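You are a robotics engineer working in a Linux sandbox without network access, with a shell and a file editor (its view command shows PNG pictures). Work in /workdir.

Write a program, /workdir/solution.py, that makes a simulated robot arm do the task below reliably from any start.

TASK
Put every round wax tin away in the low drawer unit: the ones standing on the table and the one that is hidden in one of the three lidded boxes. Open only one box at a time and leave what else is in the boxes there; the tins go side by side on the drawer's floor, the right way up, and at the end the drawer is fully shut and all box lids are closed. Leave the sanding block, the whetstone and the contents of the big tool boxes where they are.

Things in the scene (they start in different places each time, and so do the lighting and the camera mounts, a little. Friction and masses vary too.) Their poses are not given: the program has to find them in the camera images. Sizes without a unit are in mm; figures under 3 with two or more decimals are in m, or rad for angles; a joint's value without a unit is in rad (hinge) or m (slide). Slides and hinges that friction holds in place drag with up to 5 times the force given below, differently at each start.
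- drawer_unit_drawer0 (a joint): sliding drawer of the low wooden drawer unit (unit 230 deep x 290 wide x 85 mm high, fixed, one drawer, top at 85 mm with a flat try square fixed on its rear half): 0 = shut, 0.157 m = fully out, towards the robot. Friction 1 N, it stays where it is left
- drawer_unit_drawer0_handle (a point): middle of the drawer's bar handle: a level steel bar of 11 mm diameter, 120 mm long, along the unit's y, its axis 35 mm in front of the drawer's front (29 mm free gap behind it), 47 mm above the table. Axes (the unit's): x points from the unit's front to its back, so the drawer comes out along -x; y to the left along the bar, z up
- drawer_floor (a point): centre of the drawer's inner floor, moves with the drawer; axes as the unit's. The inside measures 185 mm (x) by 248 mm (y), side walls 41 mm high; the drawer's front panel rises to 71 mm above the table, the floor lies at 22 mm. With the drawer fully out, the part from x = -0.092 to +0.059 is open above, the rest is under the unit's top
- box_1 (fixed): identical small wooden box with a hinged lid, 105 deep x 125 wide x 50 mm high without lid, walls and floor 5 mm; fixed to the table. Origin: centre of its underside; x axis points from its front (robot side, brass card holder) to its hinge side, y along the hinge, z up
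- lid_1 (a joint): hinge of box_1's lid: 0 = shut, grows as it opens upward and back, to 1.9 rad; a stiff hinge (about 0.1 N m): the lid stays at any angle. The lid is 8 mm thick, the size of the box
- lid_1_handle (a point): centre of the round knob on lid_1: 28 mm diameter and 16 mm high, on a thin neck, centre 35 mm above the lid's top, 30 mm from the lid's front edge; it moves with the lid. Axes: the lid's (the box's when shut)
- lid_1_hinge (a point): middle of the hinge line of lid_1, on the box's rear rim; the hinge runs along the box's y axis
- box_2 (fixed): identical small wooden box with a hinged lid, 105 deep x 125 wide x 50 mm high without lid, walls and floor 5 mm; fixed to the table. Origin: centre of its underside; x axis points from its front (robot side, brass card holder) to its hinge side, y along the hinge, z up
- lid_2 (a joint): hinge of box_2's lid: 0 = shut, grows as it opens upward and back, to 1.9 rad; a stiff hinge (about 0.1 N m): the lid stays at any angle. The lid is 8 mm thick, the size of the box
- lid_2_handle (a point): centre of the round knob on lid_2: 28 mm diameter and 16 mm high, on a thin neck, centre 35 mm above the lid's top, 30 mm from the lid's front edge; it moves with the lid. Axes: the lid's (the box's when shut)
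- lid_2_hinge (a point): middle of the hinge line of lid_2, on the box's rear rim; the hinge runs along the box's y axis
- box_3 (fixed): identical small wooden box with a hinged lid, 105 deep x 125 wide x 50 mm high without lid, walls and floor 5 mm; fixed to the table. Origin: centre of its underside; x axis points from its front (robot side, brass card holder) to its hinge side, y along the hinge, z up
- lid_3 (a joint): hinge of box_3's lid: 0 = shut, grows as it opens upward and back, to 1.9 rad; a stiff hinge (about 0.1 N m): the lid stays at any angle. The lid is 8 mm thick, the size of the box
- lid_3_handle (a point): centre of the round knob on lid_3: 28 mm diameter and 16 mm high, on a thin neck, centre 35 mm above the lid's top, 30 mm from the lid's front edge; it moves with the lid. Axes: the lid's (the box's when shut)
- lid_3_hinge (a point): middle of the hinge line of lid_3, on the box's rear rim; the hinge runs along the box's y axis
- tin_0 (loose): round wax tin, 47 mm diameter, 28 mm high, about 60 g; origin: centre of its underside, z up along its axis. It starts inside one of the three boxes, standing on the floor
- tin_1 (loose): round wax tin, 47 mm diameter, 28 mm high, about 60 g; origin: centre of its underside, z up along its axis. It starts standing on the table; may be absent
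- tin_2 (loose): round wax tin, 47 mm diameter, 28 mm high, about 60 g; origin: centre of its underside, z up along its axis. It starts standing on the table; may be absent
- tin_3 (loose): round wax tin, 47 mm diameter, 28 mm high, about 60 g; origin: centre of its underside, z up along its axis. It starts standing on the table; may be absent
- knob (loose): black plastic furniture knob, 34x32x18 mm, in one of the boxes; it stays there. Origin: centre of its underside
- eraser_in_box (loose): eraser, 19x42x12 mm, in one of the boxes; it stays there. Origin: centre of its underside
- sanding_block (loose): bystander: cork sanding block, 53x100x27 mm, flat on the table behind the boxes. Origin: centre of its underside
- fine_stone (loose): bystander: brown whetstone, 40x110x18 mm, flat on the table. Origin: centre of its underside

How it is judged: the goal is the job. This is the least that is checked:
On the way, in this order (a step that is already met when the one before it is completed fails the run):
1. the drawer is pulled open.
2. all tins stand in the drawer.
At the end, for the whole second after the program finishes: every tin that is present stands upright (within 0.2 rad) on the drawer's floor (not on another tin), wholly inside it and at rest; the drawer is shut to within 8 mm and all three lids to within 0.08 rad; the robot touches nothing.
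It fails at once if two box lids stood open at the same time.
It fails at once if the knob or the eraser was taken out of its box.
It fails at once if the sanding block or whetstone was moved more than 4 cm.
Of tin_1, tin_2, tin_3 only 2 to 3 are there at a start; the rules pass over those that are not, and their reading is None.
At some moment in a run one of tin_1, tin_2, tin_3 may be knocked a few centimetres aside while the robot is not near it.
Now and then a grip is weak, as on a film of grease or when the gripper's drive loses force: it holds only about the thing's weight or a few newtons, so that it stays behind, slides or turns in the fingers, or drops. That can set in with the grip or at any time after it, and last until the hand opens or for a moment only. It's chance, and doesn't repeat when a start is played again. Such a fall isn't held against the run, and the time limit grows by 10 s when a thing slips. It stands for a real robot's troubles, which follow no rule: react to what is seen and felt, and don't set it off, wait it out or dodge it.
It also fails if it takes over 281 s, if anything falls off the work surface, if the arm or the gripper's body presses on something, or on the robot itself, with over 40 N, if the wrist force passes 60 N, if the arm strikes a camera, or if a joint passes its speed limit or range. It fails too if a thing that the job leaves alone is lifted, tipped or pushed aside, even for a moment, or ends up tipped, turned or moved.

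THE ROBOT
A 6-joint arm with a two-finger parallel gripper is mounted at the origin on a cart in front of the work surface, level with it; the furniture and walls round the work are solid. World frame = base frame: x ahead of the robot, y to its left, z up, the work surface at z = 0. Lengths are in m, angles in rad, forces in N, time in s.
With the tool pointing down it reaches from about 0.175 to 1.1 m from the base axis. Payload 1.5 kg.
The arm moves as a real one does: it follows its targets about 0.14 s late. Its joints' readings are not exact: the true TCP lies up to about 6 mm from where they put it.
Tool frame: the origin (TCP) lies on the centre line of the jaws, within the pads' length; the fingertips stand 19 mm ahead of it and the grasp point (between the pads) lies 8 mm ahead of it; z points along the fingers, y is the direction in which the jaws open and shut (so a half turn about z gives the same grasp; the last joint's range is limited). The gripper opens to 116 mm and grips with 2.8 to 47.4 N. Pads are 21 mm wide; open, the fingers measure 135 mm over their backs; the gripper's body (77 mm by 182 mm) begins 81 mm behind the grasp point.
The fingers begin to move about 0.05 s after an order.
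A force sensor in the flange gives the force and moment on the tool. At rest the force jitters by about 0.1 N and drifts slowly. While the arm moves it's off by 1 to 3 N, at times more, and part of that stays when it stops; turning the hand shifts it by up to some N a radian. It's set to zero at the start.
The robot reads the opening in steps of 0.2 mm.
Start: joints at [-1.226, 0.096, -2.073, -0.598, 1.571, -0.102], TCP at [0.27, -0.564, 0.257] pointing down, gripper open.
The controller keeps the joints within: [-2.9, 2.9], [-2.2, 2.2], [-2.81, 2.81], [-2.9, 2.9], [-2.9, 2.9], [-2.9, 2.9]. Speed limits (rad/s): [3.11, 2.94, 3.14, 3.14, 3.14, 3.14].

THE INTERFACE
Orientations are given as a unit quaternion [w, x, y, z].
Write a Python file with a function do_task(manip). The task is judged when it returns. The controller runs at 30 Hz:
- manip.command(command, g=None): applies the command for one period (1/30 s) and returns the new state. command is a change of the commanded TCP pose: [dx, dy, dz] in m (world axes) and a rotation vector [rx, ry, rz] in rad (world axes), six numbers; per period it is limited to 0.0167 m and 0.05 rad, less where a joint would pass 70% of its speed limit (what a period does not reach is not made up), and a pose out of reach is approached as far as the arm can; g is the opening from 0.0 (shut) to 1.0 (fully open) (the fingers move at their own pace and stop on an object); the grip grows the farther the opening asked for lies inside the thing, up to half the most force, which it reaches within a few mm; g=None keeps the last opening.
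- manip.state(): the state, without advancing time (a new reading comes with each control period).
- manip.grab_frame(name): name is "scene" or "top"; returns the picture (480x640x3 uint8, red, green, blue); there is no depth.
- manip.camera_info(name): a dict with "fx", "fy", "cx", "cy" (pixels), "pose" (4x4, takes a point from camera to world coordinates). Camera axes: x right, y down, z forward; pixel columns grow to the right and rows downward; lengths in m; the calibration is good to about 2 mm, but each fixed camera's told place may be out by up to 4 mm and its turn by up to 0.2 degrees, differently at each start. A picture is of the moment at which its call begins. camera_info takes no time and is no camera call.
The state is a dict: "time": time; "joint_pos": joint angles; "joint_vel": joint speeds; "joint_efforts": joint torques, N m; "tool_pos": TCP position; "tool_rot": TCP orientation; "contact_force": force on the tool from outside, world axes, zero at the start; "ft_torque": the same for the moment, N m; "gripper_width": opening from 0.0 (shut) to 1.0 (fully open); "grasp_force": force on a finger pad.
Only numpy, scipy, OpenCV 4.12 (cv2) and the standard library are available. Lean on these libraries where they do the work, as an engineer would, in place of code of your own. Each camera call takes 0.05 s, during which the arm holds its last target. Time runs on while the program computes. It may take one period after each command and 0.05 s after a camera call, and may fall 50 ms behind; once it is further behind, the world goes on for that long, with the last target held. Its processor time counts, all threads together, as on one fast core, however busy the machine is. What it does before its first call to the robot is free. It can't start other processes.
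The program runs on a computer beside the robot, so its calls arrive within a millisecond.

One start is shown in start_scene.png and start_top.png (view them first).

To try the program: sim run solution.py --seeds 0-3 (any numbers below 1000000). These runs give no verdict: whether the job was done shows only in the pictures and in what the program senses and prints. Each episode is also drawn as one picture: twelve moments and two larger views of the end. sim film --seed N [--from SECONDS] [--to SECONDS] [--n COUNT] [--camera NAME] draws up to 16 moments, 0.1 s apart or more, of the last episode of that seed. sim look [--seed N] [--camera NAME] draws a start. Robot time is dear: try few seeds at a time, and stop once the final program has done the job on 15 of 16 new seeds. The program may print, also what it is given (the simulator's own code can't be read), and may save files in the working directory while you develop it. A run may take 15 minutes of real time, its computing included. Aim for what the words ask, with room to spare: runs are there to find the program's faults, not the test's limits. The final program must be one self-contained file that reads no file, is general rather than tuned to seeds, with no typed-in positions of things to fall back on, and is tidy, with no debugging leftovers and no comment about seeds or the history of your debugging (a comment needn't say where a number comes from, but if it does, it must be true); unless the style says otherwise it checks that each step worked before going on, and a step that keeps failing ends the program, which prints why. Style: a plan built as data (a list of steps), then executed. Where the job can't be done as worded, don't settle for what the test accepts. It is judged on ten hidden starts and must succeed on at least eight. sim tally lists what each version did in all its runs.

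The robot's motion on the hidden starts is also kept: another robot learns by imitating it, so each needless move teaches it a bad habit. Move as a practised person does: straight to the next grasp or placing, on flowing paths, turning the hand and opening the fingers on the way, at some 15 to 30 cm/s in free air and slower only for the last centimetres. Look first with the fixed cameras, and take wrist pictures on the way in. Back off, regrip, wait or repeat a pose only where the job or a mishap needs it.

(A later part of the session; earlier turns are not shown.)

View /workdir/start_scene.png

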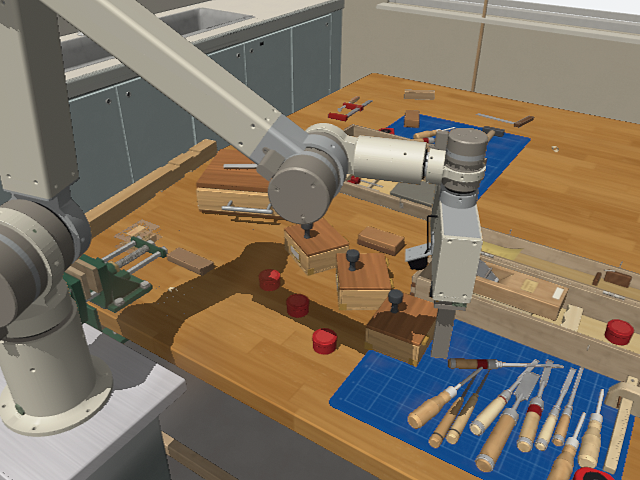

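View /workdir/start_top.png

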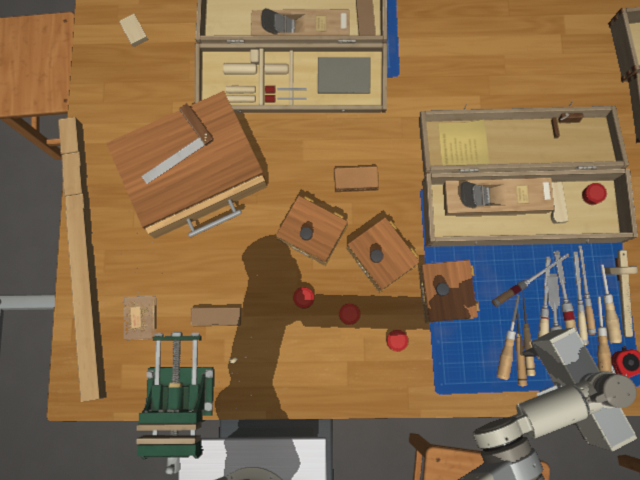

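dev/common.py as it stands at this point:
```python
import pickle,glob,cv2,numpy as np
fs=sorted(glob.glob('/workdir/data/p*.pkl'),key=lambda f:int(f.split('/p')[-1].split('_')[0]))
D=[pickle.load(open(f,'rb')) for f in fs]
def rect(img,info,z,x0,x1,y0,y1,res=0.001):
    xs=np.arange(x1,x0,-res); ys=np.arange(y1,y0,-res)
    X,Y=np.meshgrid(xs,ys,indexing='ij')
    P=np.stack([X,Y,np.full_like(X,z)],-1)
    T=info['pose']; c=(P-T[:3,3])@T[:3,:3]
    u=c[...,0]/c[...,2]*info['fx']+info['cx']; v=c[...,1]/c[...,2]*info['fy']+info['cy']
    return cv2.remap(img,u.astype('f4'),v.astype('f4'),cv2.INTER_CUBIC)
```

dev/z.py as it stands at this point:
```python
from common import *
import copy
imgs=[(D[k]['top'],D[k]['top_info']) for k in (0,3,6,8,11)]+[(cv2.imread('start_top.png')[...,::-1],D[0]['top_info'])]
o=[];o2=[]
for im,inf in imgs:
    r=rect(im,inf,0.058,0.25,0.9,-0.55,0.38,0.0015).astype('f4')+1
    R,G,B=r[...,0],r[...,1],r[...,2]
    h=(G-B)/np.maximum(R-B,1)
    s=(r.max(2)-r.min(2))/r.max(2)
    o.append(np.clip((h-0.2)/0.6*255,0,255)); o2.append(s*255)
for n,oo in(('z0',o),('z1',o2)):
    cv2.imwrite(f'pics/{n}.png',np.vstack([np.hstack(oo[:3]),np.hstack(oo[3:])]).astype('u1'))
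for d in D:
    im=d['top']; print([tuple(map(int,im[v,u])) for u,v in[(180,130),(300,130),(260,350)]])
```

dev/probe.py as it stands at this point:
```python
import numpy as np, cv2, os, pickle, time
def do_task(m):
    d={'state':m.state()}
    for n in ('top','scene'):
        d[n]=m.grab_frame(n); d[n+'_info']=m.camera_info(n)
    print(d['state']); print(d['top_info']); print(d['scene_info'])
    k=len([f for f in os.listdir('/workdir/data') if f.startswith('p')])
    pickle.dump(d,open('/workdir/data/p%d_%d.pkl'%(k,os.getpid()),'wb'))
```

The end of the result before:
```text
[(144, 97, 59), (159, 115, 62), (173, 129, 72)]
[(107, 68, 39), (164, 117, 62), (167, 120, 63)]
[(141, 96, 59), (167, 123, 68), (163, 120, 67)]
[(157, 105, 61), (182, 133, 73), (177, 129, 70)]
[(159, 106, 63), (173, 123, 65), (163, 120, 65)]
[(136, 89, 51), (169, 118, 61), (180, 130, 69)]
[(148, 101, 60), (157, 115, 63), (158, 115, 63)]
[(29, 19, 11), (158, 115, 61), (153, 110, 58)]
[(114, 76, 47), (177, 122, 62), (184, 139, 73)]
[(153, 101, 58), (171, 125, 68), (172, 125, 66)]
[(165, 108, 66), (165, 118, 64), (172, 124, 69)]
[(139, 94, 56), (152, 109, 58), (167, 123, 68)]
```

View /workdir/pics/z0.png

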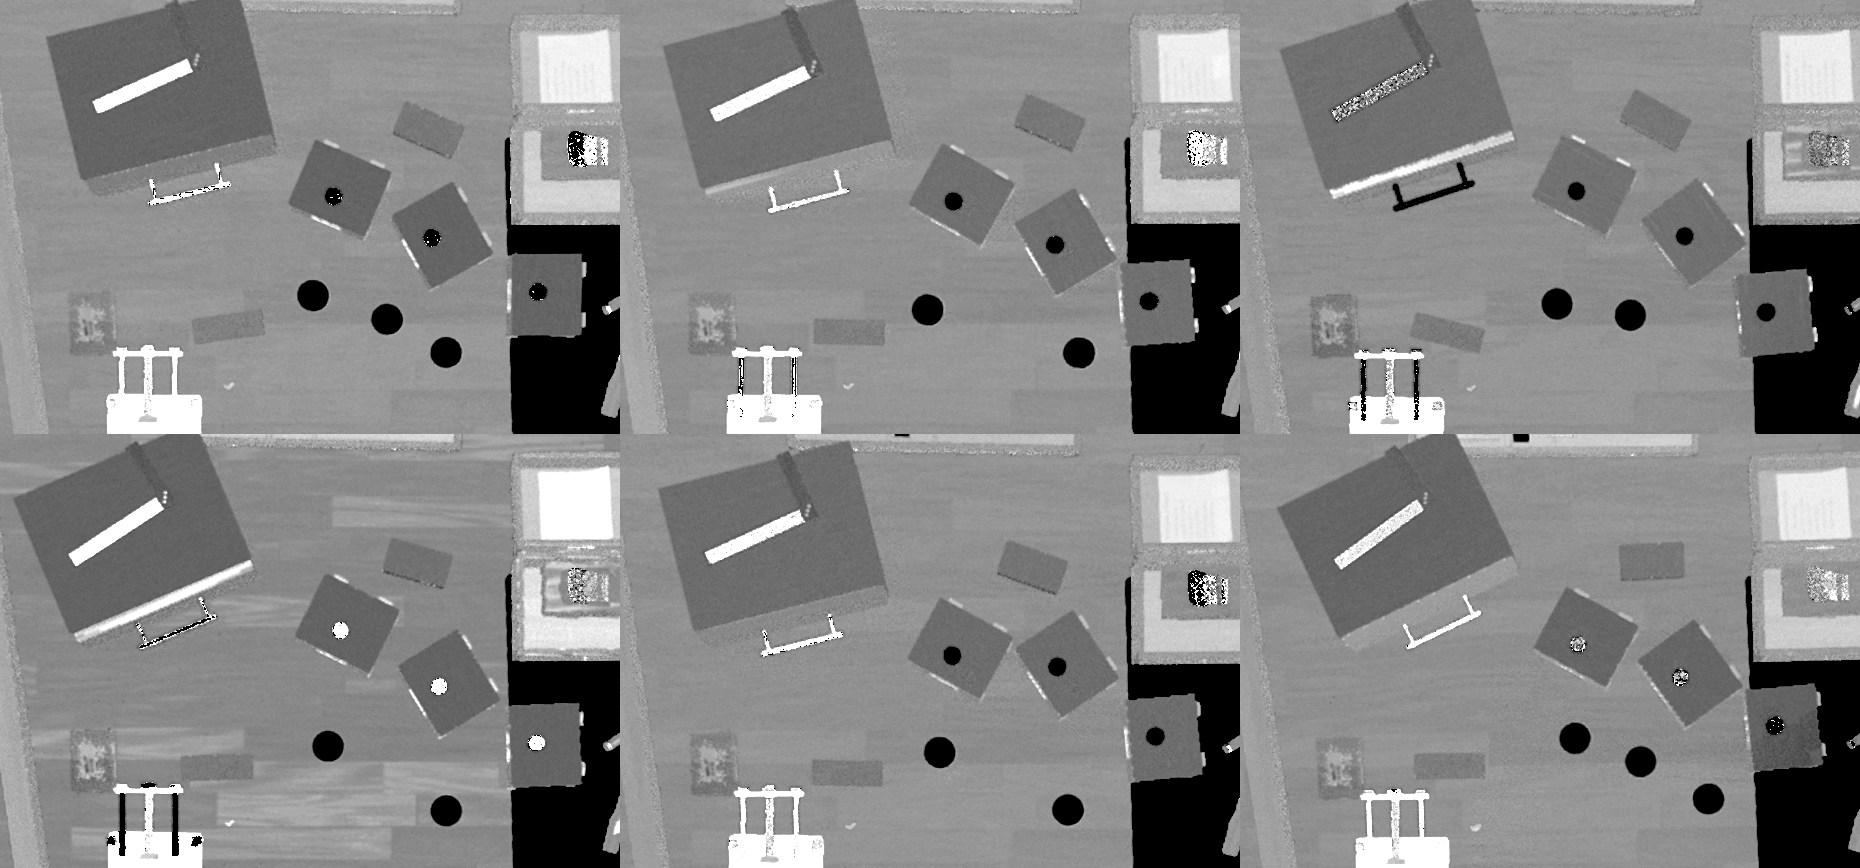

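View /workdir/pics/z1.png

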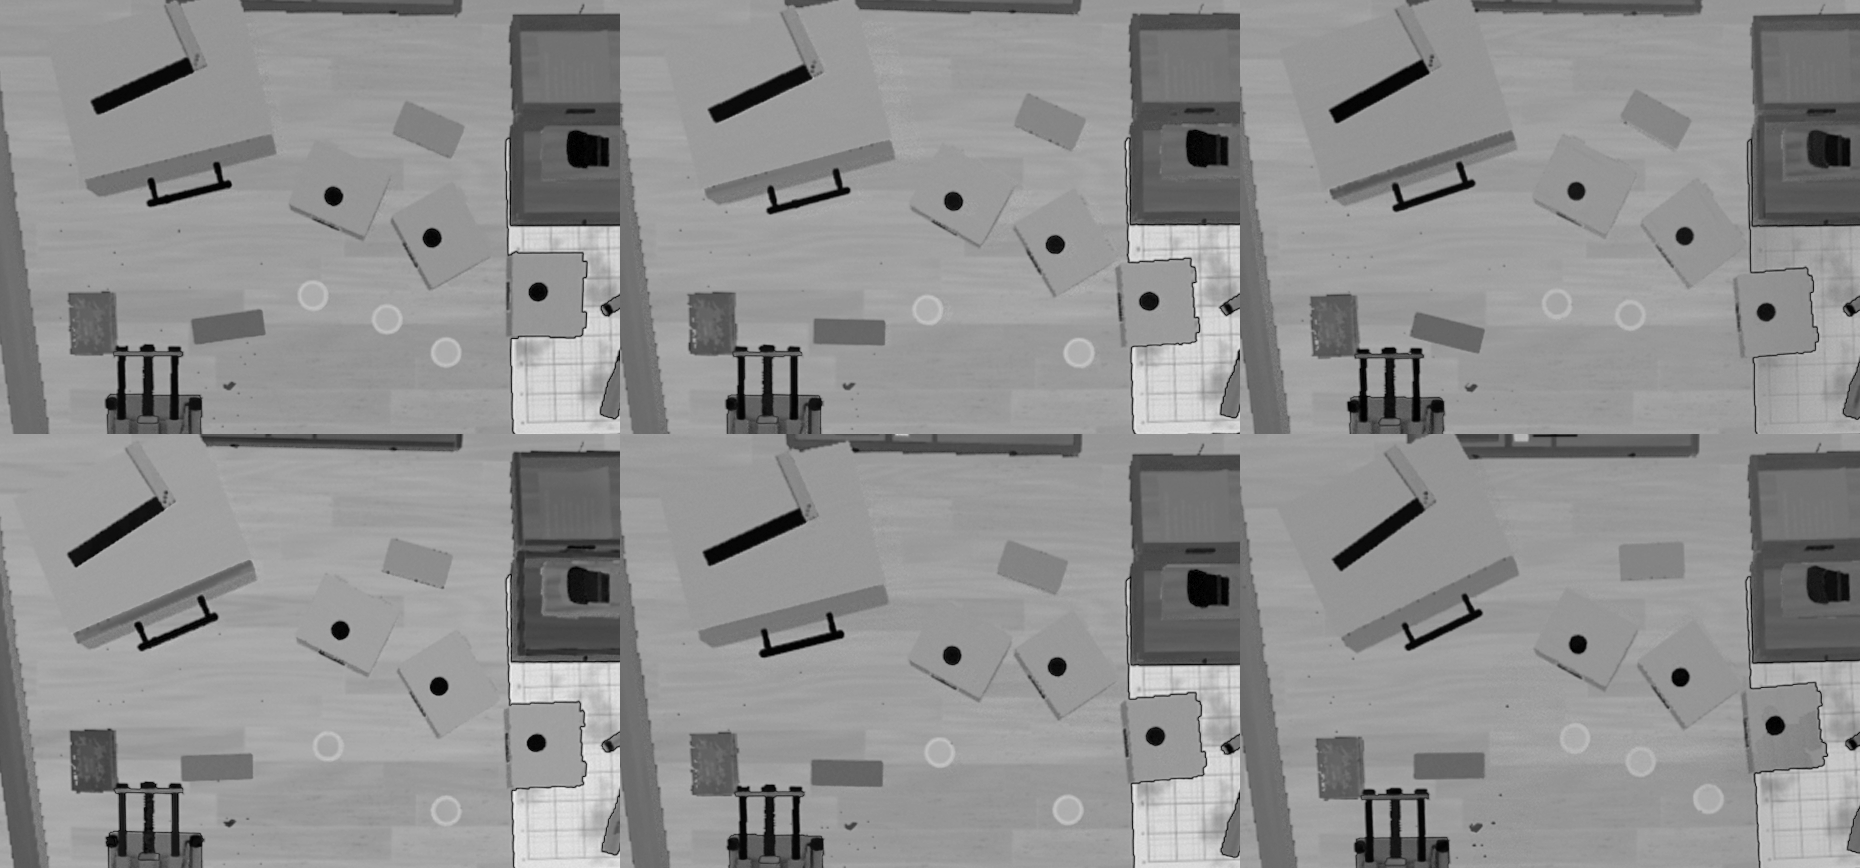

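```bash
cd /workdir; cat > dev/a_head.py <<'E'
"""Put every wax tin away in the drawer unit.

The scene is surveyed with the two fixed cameras, a plan is built as a list of
steps, and the steps are then executed and checked one after the other.
Lengths are in m, angles in rad, forces in N.
"""
from dataclasses import dataclass, field
from typing import Callable

import cv2
import numpy as np
from scipy.optimize import least_squares, minimize
from scipy.spatial.transform import Rotation

cv2.setNumThreads(1)

# Sizes of the things.
TIN_RADIUS, TIN_HEIGHT = 0.0235, 0.028
BOX_HALF = np.array([0.0525, 0.0625])
BOX_HEIGHT, BOX_WALL, LID_TOP = 0.050, 0.005, 0.058
KNOB_RADIUS, KNOB_HEIGHT = 0.014, 0.016
KNOB_FROM_HINGE = np.array([-0.075, 0.043])       # along and above the shut lid
UNIT_HALF = np.array([0.115, 0.145])
UNIT_HEIGHT = 0.085
BAR_HEIGHT, BAR_HALF_LENGTH, BAR_STANDOFF = 0.047, 0.060, 0.035
DRAWER_HALF = np.array([0.0925, 0.124])
DRAWER_FLOOR, DRAWER_TRAVEL = 0.022, 0.157
DRAWER_OPEN_TO = 0.059                            # rear end of the floor's open part when fully out

UP = np.array([0.0, 0.0, 1.0])


class StepFailed(Exception):
    """A step did not have the effect it should have."""


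def wrap(angle, period=2 * np.pi):
    return (angle + period / 2) % period - period / 2


def at_height(point, z):
    return np.array([point[0], point[1], z])


@dataclass
class Frame:
    """A level frame on the table."""
    x: float
    y: float
    yaw: float

    @property
    def axes(self):
        c, s = np.cos(self.yaw), np.sin(self.yaw)
        return np.array([[c, -s, 0.0], [s, c, 0.0], [0.0, 0.0, 1.0]])

    def to_world(self, points):
        return np.asarray(points) @ self.axes.T + (self.x, self.y, 0.0)

    def to_local(self, points):
        return (np.asarray(points) - (self.x, self.y, 0.0)) @ self.axes


E
cat > dev/b_vis.py <<'E'
class Camera:
    def __init__(self, info):
        self.focal = np.array([info["fx"], info["fy"]])
        self.centre = np.array([info["cx"], info["cy"]])
        pose = np.asarray(info["pose"])
        self.rotation, self.position = pose[:3, :3], pose[:3, 3]

    def project(self, points):
        local = (np.asarray(points) - self.position) @ self.rotation
        return local[..., :2] / local[..., 2:] * self.focal + self.centre

    def on_plane(self, pixels, z):
        flat = (np.asarray(pixels, float) - self.centre) / self.focal
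        rays = np.concatenate([flat, np.ones_like(flat[..., :1])], -1) @ self.rotation.T
        return self.position + rays * (z - self.position[2]) / rays[..., 2:]

    def scale(self, point):
        return self.focal[0] / ((point - self.position) @ self.rotation[:, 2])


class Picture:
    def __init__(self, camera, rgb):
        self.camera = camera
        r, g, b = cv2.split(rgb.astype(np.float32) + 1)
        self.value = np.maximum(np.maximum(r, g), b)
        self.saturation = 1 - np.minimum(np.minimum(r, g), b) / self.value
        self.hue = (g - b) / np.maximum(r - b, 1)
        self.warm = (r > g) & (self.saturation > 0.4)

    @property
    def red(self):
        return (self.warm & (self.hue < 0.2)).astype(np.float32)

    @property
    def grey(self):
        return np.clip((0.42 - self.saturation) / 0.25, 0, 1)

    @property
    def dark_wood(self):
        bench = np.median(self.hue[self.warm])
        return np.clip((bench - 0.025 - self.hue) / 0.06, 0, 1) * (self.warm & (self.hue > 0.25))

    def sample(self, layer, points):
        uv = self.camera.project(points).astype(np.float32)
        flat = cv2.remap(layer, uv.reshape(1, -1, 2), None, cv2.INTER_LINEAR)
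        return flat.reshape(uv.shape[:-1])


def blobs(mask, min_area):
    count, labels, stats, _ = cv2.connectedComponentsWithStats(mask.astype(np.uint8))
    found = []
    for label in range(1, count):
        u, v, w, h, area = stats[label]
        if area >= min_area:
            found.append(np.argwhere(labels[v:v + h, u:u + w] == label)[:, ::-1] + (u, v))
    return found


def outline(half, z, margin):
    t = np.linspace(-0.9, 0.9, 25)
    sides = [(np.full_like(t, s * (half[0] + margin)), t * half[1]) for s in (-1, 1)]
    sides += [(t * half[0], np.full_like(t, s * (half[1] + margin))) for s in (-1, 1)]
    xy = np.concatenate(sides, axis=1).T
    return np.column_stack([xy, np.full(len(xy), z)])


def contrast(picture, layer, frame, inside, outside):
    return (picture.sample(layer, frame.to_world(inside)).mean()
            - picture.sample(layer, frame.to_world(outside)).mean())


def refine(picture, layer, frame, inside, outside):
    smooth = cv2.GaussianBlur(layer, (0, 0), 0.8)
    start = np.array([frame.x, frame.y, frame.yaw])
    simplex = start + np.vstack([np.zeros(3), np.diag([0.002, 0.002, 0.02])])
    best = minimize(lambda p: -contrast(picture, smooth, Frame(*p), inside, outside), start,
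                    method="Nelder-Mead", options=dict(initial_simplex=simplex, xatol=2e-4, fatol=1e-3))
    return Frame(*best.x), -best.fun


def find_boxes(top):
    wood = top.dark_wood
    knob = np.array([BOX_HALF[0] + KNOB_FROM_HINGE[0], 0, BOX_HEIGHT + KNOB_FROM_HINGE[1]])
    ring = np.array([(np.cos(a), np.sin(a), 0) for a in np.linspace(0, 2 * np.pi, 16)])
    found = []
    for pixels in blobs((top.grey > 0.5) & (top.value < 130), 60):
        centre = top.camera.on_plane(pixels.mean(0), knob[2])
        if len(pixels) > 300 or top.sample(wood, centre + 0.022 * ring).mean() < 0.6:
            continue
        guesses = [Frame(*(centre[:2] - knob[0] * np.array([np.cos(a), np.sin(a)])), a)
                   for a in np.arange(-np.pi, np.pi, 0.05)]
        wide = outline(BOX_HALF, LID_TOP, -0.005), outline(BOX_HALF, LID_TOP, 0.005)
        guess = max(guesses, key=lambda f: contrast(top, wood, f, *wide))
        frame, score = refine(top, wood, guess, outline(BOX_HALF, LID_TOP, -0.002), outline(BOX_HALF, LID_TOP, 0.002))
        found.append((frame, score, centre, frame.to_local(centre)))
    return found


def find_unit(top):
    wood = top.dark_wood
    solid = cv2.morphologyEx((wood > 0.5).astype(np.uint8), cv2.MORPH_OPEN, np.ones((5, 5)))
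    out=[]
    for pixels in blobs(solid, 4000):
        points = top.camera.on_plane(pixels, UNIT_HEIGHT)[:, :2]
        centre, size, angle = cv2.minAreaRect(points.astype(np.float32))
        if np.abs(np.sort(size) - 2 * UNIT_HALF).max() > 0.05:
            continue
        yaw = np.radians(angle) + (np.pi / 2 if size[0] > size[1] else 0)
        away = np.arctan2(centre[1], centre[0])
        guess = Frame(*centre, away + wrap(yaw - away, np.pi))
        for m in (0.008,0.002):
            guess, score = refine(top, wood, guess, outline(UNIT_HALF, UNIT_HEIGHT, -m), outline(UNIT_HALF, UNIT_HEIGHT, m))
        out.append((guess,score,size))
    return out
E
cat > dev/t.py <<'E'
from common import *
import time
exec(open('dev/a_head.py').read()+open('dev/b_vis.py').read())
np.set_printoptions(precision=1,suppress=True,linewidth=200)
for k,d in enumerate(D):
    t=time.time()
    top=Picture(Camera(d['top_info']),d['top']); sc=Picture(Camera(d['scene_info']),d['scene'])
    B=find_boxes(top); U=find_unit(top)
    print(k,round(time.time()-t,2))
    for f,s,c,l in B: print('  box %.3f %.3f %.1f s%.2f'%(f.x,f.y,np.degrees(f.yaw),s),l*1000)
    for f,s,size in U:
        # bar
        P=np.concatenate([top.camera.on_plane(p,BAR_HEIGHT) for p in blobs(top.grey>0.5,30)])
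        L=f.to_local(P); L=L[(abs(L[:,1])<0.075)&(L[:,0]<-0.125)&(L[:,0]>-0.2)]
        mid=L[abs(L[:,1])<0.035]
        print('  unit %.3f %.3f %.1f s%.2f'%(f.x,f.y,np.degrees(f.yaw),s),np.array(size)*1000,'bar',mid.mean(0)*1000,L[:,1].min().round(4),L[:,1].max().round(4),np.degrees(np.polyfit(mid[:,1],mid[:,0],1)[0]).round(1))
    T=[top.camera.on_plane(p.mean(0),0.014) for p in blobs(top.red>0.5,150)]
    S=[sc.camera.on_plane(p.mean(0),0.014) for p in blobs(sc.red>0.5,150)]
    for t_ in T:
        s=min(S,key=lambda s:np.linalg.norm(s-t_))
        if np.linalg.norm(s-t_)<0.03: print('  tin',t_*1000,(s-t_)*1000)
E
python3 dev/t.py
```

```text
0 0.36
  box 0.618 -0.129 -23.3 s0.63 [-21.2   0.5  93. ]
  box 0.548 -0.283 -60.8 s0.63 [-21.3   0.5  93. ]
  box 0.459 -0.439 -89.9 s0.65 [-20.5   0.5  93. ]
  unit 0.758 0.134 13.8 s0.47 [222.5 292. ] bar [-149.6    0.5   47. ] -0.0641 0.0654 0.0
  tin [ 685.4 -785.    14. ] [ 5.4 10.7  0. ]
  tin [461.3 -87.2  14. ] [-2.   1.1  0. ]
  tin [ 424.5 -202.2   14. ] [-2.2  1.2  0. ]
  tin [ 373.1 -293.4   14. ] [-1.9  0.9  0. ]
1 0.47
  box 0.590 -0.134 -26.2 s0.67 [-21.3   0.5  93. ]
  box 0.544 -0.296 -55.9 s0.67 [-21.4   0.3  93. ]
  box 0.438 -0.420 -87.5 s0.66 [-20.6   0.2  93. ]
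  unit 0.759 0.182 24.7 s0.49 [223.5 291.3] bar [-162.4   -0.1   47. ] -0.064 0.0634 -0.1
  tin [ 680.6 -778.5   14. ] [12.7  9.1  0. ]
  tin [471.4 -89.1  14. ] [ 4.1 -4.3  0. ]
  tin [ 421.8 -193.4   14. ] [ 3.5 -4.7  0. ]
2 0.15
  box 0.583 -0.142 -28.2 s0.63 [-21.6   0.7  93. ]
  box 0.554 -0.303 -55.9 s0.62 [-21.9   0.7  93. ]
  box 0.444 -0.433 -82.8 s0.63 [-21.1  -0.1  93. ]
  unit 0.750 0.134 20.5 s0.46 [222.4 290.4] bar [-163.4   -0.2   47. ] -0.0639 0.0648 0.0
  tin [ 685.2 -788.5   14. ] [10.1 19.6  0. ]
  tin [ 461.  -103.3   14. ] [-1.5  2.9  0. ]
  tin [ 432.5 -216.6   14. ] [-1.1  4.1  0. ]
  tin [ 364.9 -305.4   14. ] [-0.2  4.4 -0. ]
3 0.19
  box 0.610 -0.132 -29.4 s0.56 [-21.6   1.2  93. ]
  box 0.539 -0.288 -59.4 s0.55 [-21.5   0.8  93. ]
  box 0.447 -0.427 -85.9 s0.55 [-20.6   0.3  93. ]
  unit 0.760 0.140 14.7 s0.42 [223.2 291.7] bar [-163.     0.9   47. ] -0.063 0.0658 0.1
  tin [ 687.4 -783.8   14. ] [ 6.  10.4  0. ]
  tin [439.4 -78.2  14. ] [-5.6  3.   0. ]
  tin [ 373.  -312.9   14. ] [-5.4  4.3  0. ]
4 0.23
  box 0.601 -0.139 -28.4 s0.64 [-20.6   1.2  93. ]
  box 0.554 -0.289 -56.6 s0.65 [-21.    0.8  93. ]
  box 0.438 -0.423 -88.6 s0.66 [-20.7   0.2  93. ]
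  unit 0.773 0.149 14.4 s0.49 [221.4 291.3] bar [-163.     0.1   47. ] -0.0633 0.0648 -0.1
  tin [ 676.5 -782.4   14. ] [17.9  7.   0. ]
  tin [432.6 -92.8  14. ] [1.1 2.4 0. ]
  tin [ 410.  -209.6   14. ] [1.8 1.4 0. ]
5 0.2
  box 0.580 -0.139 -29.5 s0.57 [-20.7   0.8  93. ]
  box 0.525 -0.281 -58.6 s0.57 [-21.3   0.6  93. ]
  box 0.442 -0.420 -83.9 s0.58 [-20.9   0.3  93. ]
  unit 0.771 0.166 17.0 s0.44 [220.1 289.4] bar [-163.4   -0.4   47. ] -0.0622 0.065 0.1
  tin [ 681.3 -783.4   14. ] [14.1 16.4  0. ]
  tin [426. -86.  14.] [0.6 0.6 0. ]
  tin [ 406.7 -212.5   14. ] [1.2 0.9 0. ]
  tin [ 347.  -324.1   14. ] [2.1 1.3 0. ]
6 0.21
  box 0.624 -0.136 -26.4 s0.45 [-20.6   2.1  93. ]
  box 0.552 -0.300 -52.9 s0.49 [-20.6   1.2  93. ]
  box 0.432 -0.423 -84.5 s0.57 [-20.3  -0.2  93. ]
  unit 0.764 0.142 18.2 s0.39 [222.8 289.6] bar [-162.6    0.2   47. ] -0.0631 0.0642 0.1
  tin [ 687.6 -787.6   14. ] [11.4 19.2  0. ]
  tin [448.4 -92.4  14. ] [2.7 4.8 0. ]
  tin [ 431.  -205.9   14. ] [2.7 5.6 0. ]
7 0.16
  box 0.594 -0.129 -22.2 s0.66 [-21.3   0.5  93. ]
  box 0.558 -0.291 -58.1 s0.66 [-21.5   0.2  93. ]
  box 0.440 -0.431 -86.4 s0.65 [-20.8  -0.1  93. ]
  unit 0.767 0.174 16.5 s0.48 [222.4 291.6] bar [-162.9    0.2   47. ] -0.0633 0.0649 -0.1
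  tin [ 687.1 -784.1   14. ] [5.9 5.9 0. ]
  tin [453.1 -94.3  14. ] [-2.6  0.2  0. ]
  tin [ 396.8 -195.6   14. ] [-2.6  0.1  0. ]
  tin [ 337.1 -297.1   14. ] [-4.  -0.2  0. ]
8 0.16
  box 0.617 -0.141 -26.3 s0.62 [-20.8   1.3  93. ]
  box 0.527 -0.292 -58.4 s0.63 [-20.8   0.7  93. ]
  box 0.434 -0.438 -87.9 s0.63 [-21.    0.1  93. ]
  unit 0.757 0.178 22.7 s0.47 [221.7 290.8] bar [-163.2    0.    47. ] -0.063 0.0651 0.2
  tin [ 682.6 -785.6   14. ] [23.7  6.1  0. ]
  tin [ 436.  -110.4   14. ] [5.6 3.1 0. ]
  tin [ 336.3 -293.2   14. ] [5.8 2.9 0. ]
9 0.19
  box 0.616 -0.128 -21.4 s0.56 [-20.7   1.3  93. ]
  box 0.530 -0.291 -60.1 s0.58 [-20.6   0.7  93. ]
  box 0.435 -0.422 -84.8 s0.59 [-20.7   0.2  93. ]
/workdir/dev/t.py:16: RuntimeWarning: Mean of empty slice.
  print('  unit %.3f %.3f %.1f s%.2f'%(f.x,f.y,np.degrees(f.yaw),s),np.array(size)*1000,'bar',mid.mean(0)*1000,L[:,1].min().round(4),L[:,1].max().round(4),np.degrees(np.polyfit(mid[:,1],mid[:,0],1)[0]).round(1))
numpy/_core/_methods.py:136: RuntimeWarning: invalid value encountered in divide
  ret = um.true_divide(
Traceback (most recent call last):
  File "/workdir/dev/t.py", line 16, in <module>
    print('  unit %.3f %.3f %.1f s%.2f'%(f.x,f.y,np.degrees(f.yaw),s),np.array(size)*1000,'bar',mid.mean(0)*1000,L[:,1].min().round(4),L[:,1].max().round(4),np.degrees(np.polyfit(mid[:,1],mid[:,0],1)[0]).round(1))
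                                                                                                                 ~~~~~~~~~~^^
ValueError: zero-size array to reduction operation minimum which has no identity
```

```bash
cd /workdir; cat > dev/z.py <<'E'
from common import *
exec(open('dev/a_head.py').read()+open('dev/b_vis.py').read())
o=[]
for k in (0,9,10):
    d=D[k];top=Picture(Camera(d['top_info']),d['top'])
    print(find_unit(top))
    o.append(np.vstack([d['top'][70:250,90:300,::-1],cv2.cvtColor((top.dark_wood*255).astype('u1'),cv2.COLOR_GRAY2BGR)[70:250,90:300]]))
cv2.imwrite('pics/z0.png',cv2.resize(np.hstack(o),None,fx=3,fy=3))
E
python3 dev/z.py
```

View /workdir/pics/z0.png

```text
[(Frame(x=np.float64(0.757772894398864), y=np.float64(0.13373748430249977), yaw=np.float64(0.24005083510742342)), np.float64(0.4696735143661499), (0.22246479988098145, 0.2919995188713074))]
[(Frame(x=np.float64(0.9831733405562852), y=np.float64(0.5158880849823313), yaw=np.float64(1.5885693915541128)), np.float64(0.1397976279258728), (0.27337440848350525, 0.1877160519361496)), (Frame(x=np.float64(0.7788190201571161), y=np.float64(0.14144285360985986), yaw=np.float64(0.3921115364965985)), np.float64(0.4157443046569824), (0.22447121143341064, 0.2899482548236847))]
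[(Frame(x=np.float64(0.7766886971819992), y=np.float64(0.1358797044365851), yaw=np.float64(0.27113451381750786)), np.float64(0.4832448661327362), (0.22272922098636627, 0.2909887731075287))]
```

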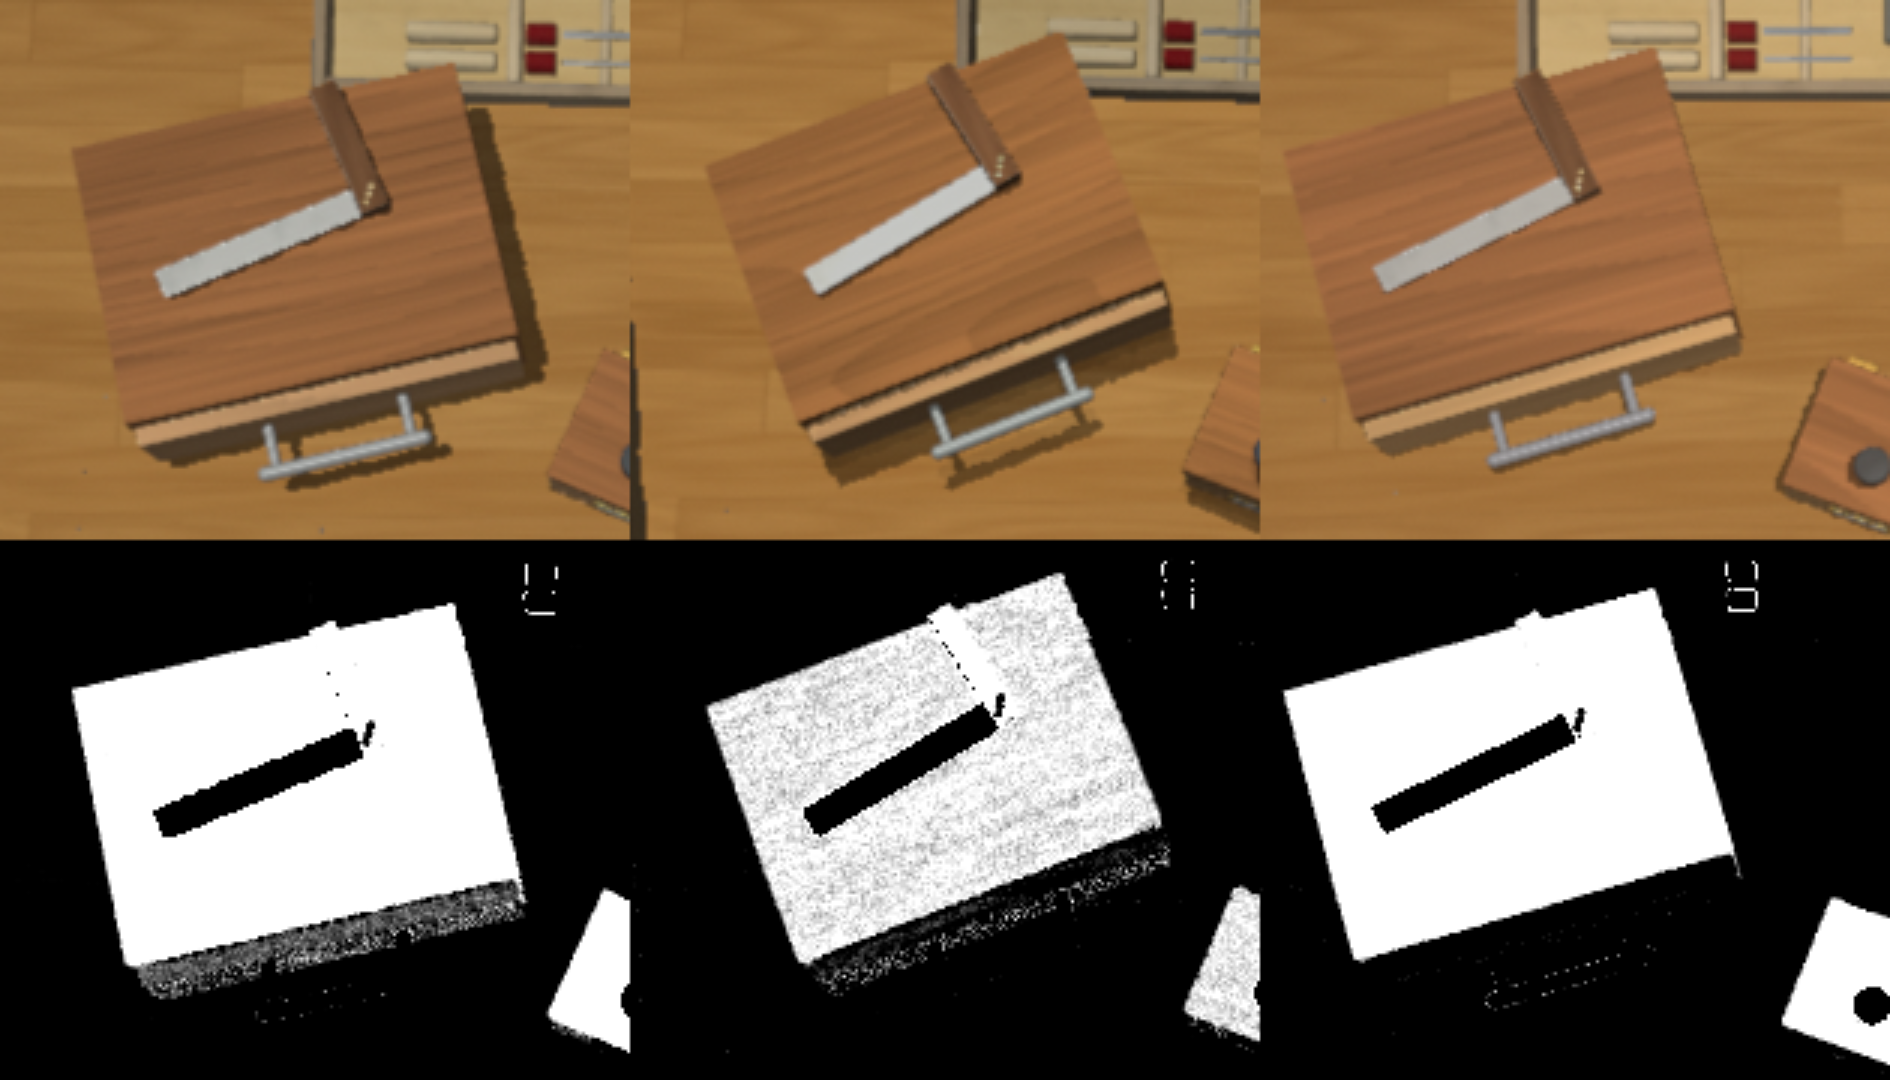

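```bash
cd /workdir; python3 - <<'E'
s=open('dev/b_vis.py').read()
s=s[:s.index('def find_boxes')]
s=s.replace('''    @property
    def dark_wood(self):
        bench = np.median(self.hue[self.warm])
        return np.clip((bench - 0.025 - self.hue) / 0.06, 0, 1) * (self.warm & (self.hue > 0.25))
''','''    def wood(self, hue):
        bench = np.median(self.hue[self.warm])
        share = (bench - self.hue) / (bench - hue)
        return np.clip(2 * share - 0.5, 0, 1) * (self.warm & (self.hue > 0.25))
''')
s+='''def find_knobs(top):
    ring = 0.026 * np.array([(np.cos(a), np.sin(a), 0) for a in np.arange(0, 2 * np.pi, 0.3)])
    bench = np.median(top.hue[top.warm])
    knobs, hues = [], []
    for pixels in blobs((top.grey > 0.5) & (top.value < 150), 60):
        centre = top.camera.on_plane(pixels.mean(0), BOX_HEIGHT + KNOB_FROM_HINGE[1])
        radius = np.linalg.norm(pixels - pixels.mean(0), axis=1).max() / top.camera.scale(centre)
        around = top.sample(top.hue, centre + ring)
        if abs(radius - KNOB_RADIUS) < 0.006 and np.mean((around > 0.25) & (around < bench - 0.02)) > 0.8:
            knobs.append(centre)
            hues.append(np.median(around))
    if len(knobs) != 3:
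        raise StepFailed(f"saw {len(knobs)} lid knobs, not 3")
    return knobs, float(np.median(hues))


def find_box(top, wood, knob):
    offset = BOX_HALF[0] + KNOB_FROM_HINGE[0]
    guesses = [Frame(knob[0] - offset * np.cos(a), knob[1] - offset * np.sin(a), a)
               for a in np.arange(-np.pi, np.pi, 0.05)]
    coarse, fine = ([outline(BOX_HALF, LID_TOP, s * m) for s in (-1, 1)] for m in (0.005, 0.002))
    guess = max(guesses, key=lambda frame: contrast(top, wood, frame, *coarse))
    return refine(top, wood, guess, *fine)[0]


def find_bar(picture, guesses):
    along = np.linspace(-1, 1, 21) * (BAR_HALF_LENGTH - 0.002)
    on = [(x, y, BAR_HEIGHT) for x in (-0.003, 0.003) for y in along]
    on += [(0, y, BAR_HEIGHT) for y in (-BAR_HALF_LENGTH, BAR_HALF_LENGTH)] * 5
    off = [(x, y, BAR_HEIGHT) for x in (-0.008, 0.008) for y in along]
    off += [(0, s * (BAR_HALF_LENGTH + 0.006), BAR_HEIGHT) for s in (-1, 1)] * 5
    on, off, grey = np.array(on), np.array(off), picture.grey
    guess = max(guesses, key=lambda frame: contrast(picture, grey, frame, on, off))
    return refine(picture, grey, guess, on, off)


def find_drawer(top, wood):
    solid = cv2.morphologyEx((wood > 0.5).astype(np.uint8), cv2.MORPH_OPEN, np.ones((5, 5)))
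    guesses = []
    for pixels in blobs(solid, 4000):
        points = top.camera.on_plane(pixels, UNIT_HEIGHT)[:, :2]
        centre, size, angle = cv2.minAreaRect(points.astype(np.float32))
        if np.abs(np.sort(size) - 2 * UNIT_HALF).max() < 0.06:
            yaw = np.radians(angle) + (np.pi / 2 if size[0] > size[1] else 0)
            away = np.arctan2(centre[1], centre[0])
            unit = Frame(*centre, away + wrap(yaw - away, np.pi))
            guesses += [Frame(*unit.to_world((x, 0, 0))[:2], unit.yaw) for x in np.arange(-0.19, -0.12, 0.002)]
    if not guesses:
        raise StepFailed("did not see the drawer unit")
    bar, score = find_bar(top, guesses)
    if score < 0.25:
        raise StepFailed("did not see the drawer's handle")
    return bar,score


'''
open('dev/b_vis.py','w').write(s)
E
cat > dev/t.py <<'E'
from common import *
import time
exec(open('dev/a_head.py').read()+open('dev/b_vis.py').read())
np.set_printoptions(precision=1,suppress=True,linewidth=200)
for k,d in enumerate(D):
    t=time.time()
    top=Picture(Camera(d['top_info']),d['top']); sc=Picture(Camera(d['scene_info']),d['scene'])
    K,h=find_knobs(top); w=top.wood(h); B=[find_box(top,w,k) for k in K]; f,s=find_drawer(top,w)
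    print(k,round(time.time()-t,2),round(h,3),np.median(top.hue[top.warm]).round(3),[round(np.degrees(b.yaw),1) for b in B],'bar %.4f %.4f %.1f s%.2f'%(f.x,f.y,np.degrees(f.yaw),s))
E
python3 dev/t.py
cat > dev/c_arm.py <<'E'
PERIOD = 1 / 30
FULL_OPENING = 0.116
GRASP_AHEAD = 0.008
FAST, SLOW = 0.28, 0.07
ACCELERATION = 0.9
POSE_SCALE = np.array([1, 1, 1, 0.2, 0.2])


def tool_rotation(pose):
    return Rotation.from_euler("ZYX", [pose[3], pose[4], np.pi])


@dataclass
class Waypoint:
    position: np.ndarray
    yaw: float
    speed: float = FAST
    opening: float | None = None
    tilt: float = 0.0
    blend: float = 0.05

    @property
    def pose(self):
        return np.array([*self.position, self.yaw, self.tilt])


def trajectory(start, waypoints):
    corners = np.array([start] + [w.pose for w in waypoints]) * POSE_SCALE
    lengths = np.maximum(np.linalg.norm(np.diff(corners, axis=0), axis=1), 1e-9)
    points, legs = [corners[0]], [0]

    def extend(a, b, c, leg):
        count = int((np.linalg.norm(b - a) + np.linalg.norm(c - b)) / 0.001) + 2
        t = np.linspace(0, 1, count + 1)[1:, None]
        points.extend((1 - t) ** 2 * a + 2 * t * (1 - t) * b + t ** 2 * c)
        legs.extend([leg] * count)

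    for leg, waypoint in enumerate(waypoints):
        before, corner = corners[leg], corners[leg + 1]
        if leg + 1 == len(waypoints):
            extend(points[-1], (points[-1] + corner) / 2, corner, leg)
            break
        entry = corner + (before - corner) * min(waypoint.blend / lengths[leg], 0.5)
        leave = corner + (corners[leg + 2] - corner) * min(waypoint.blend / lengths[leg + 1], 0.5)
        extend(points[-1], (points[-1] + entry) / 2, entry, leg)
        extend(entry, (entry + corner) / 2, (entry + 2 * corner + leave) / 4, leg)
        extend(points[-1], (corner + leave) / 2, leave, leg + 1)

    points, legs = np.array(points), np.array(legs)
    keep = np.append(True, np.linalg.norm(np.diff(points, axis=0), axis=1) > 1e-6)
    points, legs = points[keep], legs[keep]
    if len(points) < 3:
        return [(waypoints[-1].pose, len(waypoints) - 1)]
    steps = np.linalg.norm(np.diff(points, axis=0), axis=1)
    tangents = np.diff(points, axis=0) / steps[:, None]
    curvature = np.linalg.norm(np.diff(tangents, axis=0), axis=1) / steps[1:]
    speed = np.array([waypoints[leg].speed for leg in legs])
    speed[1:-1] = np.minimum(speed[1:-1], np.sqrt(1.5 * ACCELERATION / (curvature + 1e-9)))
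    speed[[0, -1]] = 0
    for i, step in enumerate(steps):
        speed[i + 1] = min(speed[i + 1], np.sqrt(speed[i] ** 2 + 2 * ACCELERATION * step))
    for i, step in reversed(list(enumerate(steps))):
        speed[i] = min(speed[i], np.sqrt(speed[i + 1] ** 2 + 2 * ACCELERATION * step))
    times = np.append(0, np.cumsum(2 * steps / (speed[:-1] + speed[1:])))
    ticks = np.linspace(0, times[-1], int(times[-1] / PERIOD) + 2)[1:]
    poses = np.column_stack([np.interp(ticks, times, column) for column in points.T]) / POSE_SCALE
    return list(zip(poses, legs[np.searchsorted(times, ticks)]))


class Arm:
    def __init__(self, manip):
        self.manip = manip
        self.state = manip.state()
        w, x, y, z = self.state["tool_rot"]
        yaw, tilt, _ = Rotation.from_quat([x, y, z, w]).as_euler("ZYX")
        self.target = np.array([*self.position, yaw, tilt])

    @property
    def position(self):
        w, x, y, z = self.state["tool_rot"]
        return self.state["tool_pos"] + Rotation.from_quat([x, y, z, w]).apply((0, 0, GRASP_AHEAD))

    @property
    def force(self):
        return np.array(self.state["contact_force"])

    @property
    def width(self):
        return self.state["gripper_width"] * FULL_OPENING

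    def step(self, pose=None, opening=None):
        pose = self.target if pose is None else pose
        old, new = tool_rotation(self.target), tool_rotation(pose)
        ahead = (0, 0, GRASP_AHEAD)
        shift = pose[:3] - new.apply(ahead) - self.target[:3] + old.apply(ahead)
        g = None if opening is None else float(np.clip(opening / FULL_OPENING, 0, 1))
        self.state = self.manip.command([*shift, *(new * old.inv()).as_rotvec()], g)
        self.target = np.array(pose)

    def move(self, *waypoints):
        for pose, leg in trajectory(self.target, waypoints):
            self.step(pose, waypoints[leg].opening)

    def hold(self,n,opening=None):
        for _ in range(n): self.step(None,opening)


E
cat > dev/rec.py <<'E'

_do_task = do_task
class _Rec:
    def __init__(s,m): s.m=m; s.S=[]; s.F=[]; s.t=0
    def command(s,c,g=None):
        st=s.m.command(c,g); s.S.append((np.array(c),g,st)); s.t=st['time']; return st
    def state(s): return s.m.state()
    def camera_info(s,n): return s.m.camera_info(n)
    def grab_frame(s,n):
        f=s.m.grab_frame(n); s.F.append((s.t,n,f)); return f
def do_task(m):
    import pickle,os,builtins
    r=_Rec(m)
    globals()['print']=lambda *a,**k: builtins.print('%6.2f'%r.t,*a,**k)
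    np.set_printoptions(precision=4,suppress=True,linewidth=200)
    try: _do_task(r)
    finally:
        info={n:m.camera_info(n) for n in('top','scene')}
        name='/workdir/data/r%05d.pkl'%(int(info['top']['pose'][2,3]*1e6)%100000)
        pickle.dump(dict(S=r.S,F=r.F,info=info),open(name,'wb')); print(name)
E
cat > dev/exp1.py <<'E'
def knob_at(box,a):
    x,z=KNOB_FROM_HINGE
    return box.to_world((BOX_HALF[0]+x*np.cos(a)+z*np.sin(a),0,BOX_HEIGHT-x*np.sin(a)+z*np.cos(a)))
def do_task(m):
    top=Picture(Camera(m.camera_info('top')),m.grab_frame('top')); m.grab_frame('scene')
    K,h=find_knobs(top); w=top.wood(h); B=[find_box(top,w,k) for k in K]; bar,s=find_drawer(top,w)
    B.sort(key=lambda b:-b.y)
    a=Arm(m); W=Waypoint
    def shot(): m.grab_frame('top'); m.grab_frame('scene')
    def rep(n): print(n,a.position-a.target[:3],a.force.round(1),round(a.width,4),round(a.state['grasp_force'],1))
    y=bar.yaw-np.pi/2; p=bar.to_world((0,0,BAR_HEIGHT-0.003))
    a.move(W(at_height(p,0.15),y,opening=0.031),W(at_height(p,0.08),y),W(p,y,SLOW))
    a.hold(8); rep('bar'); shot(); a.hold(15,0.0); rep('grip')
    p=bar.to_world((-0.148,0,BAR_HEIGHT-0.003))
    a.move(W(p,y,0.15)); a.hold(8); rep('pulled'); a.hold(10,0.031); shot()
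    via=[W(at_height(p,0.14),y)]
    for b in B:
        p=knob_at(b,0)-0.003*UP; y=b.yaw
        a.move(*via,W(at_height(p,0.15),y,opening=0.05),W(p,y,0.1)); a.hold(8); rep('knob'); shot()
        a.hold(15,0.026); rep('grip')
        for a0,a1 in((0,0.9),(0.9,1.3),(1.3,1.8)):
            a.move(*[W(knob_at(b,t)-0.003*UP,y,0.1) for t in np.linspace(a0,a1,8)[1:]]); a.hold(5); rep('lid %.1f'%a1); shot()
        a.move(*[W(knob_at(b,t)-0.003*UP,y,0.1) for t in np.linspace(1.8,0,20)[1:]]); a.hold(8); rep('shut')
        a.hold(10,0.05)
        via=[W(at_height(p,0.15),y)]
    a.move(*via); shot()
E
cat dev/a_head.py dev/b_vis.py dev/c_arm.py dev/exp1.py dev/rec.py > dev/run.py; sim run dev/run.py --seeds 0-0 --film
```

```text
0 0.45 0.438 0.546 [np.float64(-23.3), np.float64(-60.7), np.float64(-90.1)] bar 0.6122 0.0991 14.0 s0.70
1 0.14 0.416 0.54 [np.float64(-26.1), np.float64(-55.9), np.float64(-87.5)] bar 0.6118 0.1140 24.4 s0.72
2 0.1 0.455 0.54 [np.float64(-28.2), np.float64(-56.0), np.float64(-83.1)] bar 0.5964 0.0779 20.5 s0.69
3 0.1 0.465 0.542 [np.float64(-29.3), np.float64(-59.4), np.float64(-86.0)] bar 0.6020 0.0999 14.8 s0.71
4 0.15 0.447 0.546 [np.float64(-28.3), np.float64(-56.6), np.float64(-88.7)] bar 0.6145 0.1097 14.8 s0.72
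5 0.12 0.445 0.528 [np.float64(-29.5), np.float64(-58.6), np.float64(-84.1)] bar 0.6147 0.1198 16.8 s0.72
6 0.1 0.467 0.539 [np.float64(-26.4), np.float64(-52.8), np.float64(-84.5)] bar 0.6094 0.0918 18.0 s0.71
7 0.11 0.445 0.543 [np.float64(-22.2), np.float64(-57.9), np.float64(-86.4)] bar 0.6110 0.1281 16.4 s0.73
8 0.11 0.436 0.522 [np.float64(-26.4), np.float64(-58.5), np.float64(-87.8)] bar 0.6060 0.1159 22.8 s0.72
9 0.12 0.463 0.543 [np.float64(-21.5), np.float64(-60.0), np.float64(-84.9)] bar 0.6291 0.0796 22.6 s0.70
10 0.12 0.422 0.53 [np.float64(-22.3), np.float64(-57.7), np.float64(-83.3)] bar 0.6196 0.0929 15.2 s0.70
11 0.11 0.457 0.54 [np.float64(-28.6), np.float64(-55.9), np.float64(-84.5)] bar 0.5881 0.1098 14.0 s0.68
seed 0: ran (31.83 s)
  peaks (forces smoothed over 0.04 s; joint_speed as a share of its limit): {'wrist_N': 46.73, 'joint_speed': 0.37}
  printed:
      4.13 bar [-0.0012  0.      0.    ] [ 1.1 -0.6  0.4] 0.0309 0.0
      4.73 grip [-0.0009  0.      0.0002] [-0.2  0.4 -2.2] 0.0106 23.7
      6.17 pulled [-0.0012  0.0001 -0.0006] [  0.1   5.8 -19.7] 0.0106 23.7
      9.03 knob [ 0.0023 -0.0009  0.0023] [-4.3 -0.9  0.4] 0.0499 0.0
      9.63 grip [ 0.0001 -0.0014  0.001 ] [-7.9 -2.2  4.2] 0.0274 23.7
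     10.70 lid 0.9 [-0.0034  0.0002  0.0003] [-10.9  -2.9   0.9] 0.0274 23.7
     11.43 lid 1.3 [-0.0021 -0.0003  0.0018] [-10.1  -2.9   3.4] 0.0274 23.7
     12.27 lid 1.8 [-0.0014 -0.0006  0.0033] [-6.4 -4.   6.9] 0.0274 23.7
     14.30 shut [ 0.0047 -0.0035  0.0084] [10.8  0.3 -4.5] 0.0274 23.7
     16.67 knob [-0.0001 -0.0002  0.0004] [-0.5  0.4  0.1] 0.0499 0.0
     17.27 grip [-0.0007 -0.0009  0.0003] [-7.7  3.   9. ] 0.0274 23.7
     18.33 lid 0.9 [-0.0029  0.0022 -0.0008] [-4.8  3.4  4. ] 0.0274 23.7
     19.07 lid 1.3 [-0.0022  0.0007  0.0007] [-5.1  1.   6.2] 0.0274 23.7
     19.90 lid 1.8 [-0.002  -0.      0.0018] [-2.  -2.3  8. ] 0.0274 23.7
     21.93 shut [ 0.0019 -0.006   0.0059] [ 7.7 -3.7 -0.9] 0.0272 23.7
     24.30 knob [ 0.0005 -0.0007  0.0009] [ 2.7 -1.2  0.2] 0.0499 0.0
     24.90 grip [-0.0003 -0.0005  0.0005] [-0.9  1.7  7.7] 0.0274 23.7
     25.97 lid 0.9 [-0.0007  0.0036 -0.0009] [3.3 4.8 5. ] 0.0274 23.7
     26.70 lid 1.3 [-0.0008  0.0017  0.0007] [1.1 2.3 7.8] 0.0274 23.7
     27.53 lid 1.8 [-0.0009  0.0008  0.0017] [ 3.5 -2.9  9.2] 0.0274 23.7
     29.57 shut [-0.0004 -0.0064  0.005 ] [ 8.2 -6.4  0.4] 0.0272 23.7
     30.43 /workdir/data/r78267.pkl
seed 0 drawn, picture: /workdir/pics/film_13_0.png
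1 run
```

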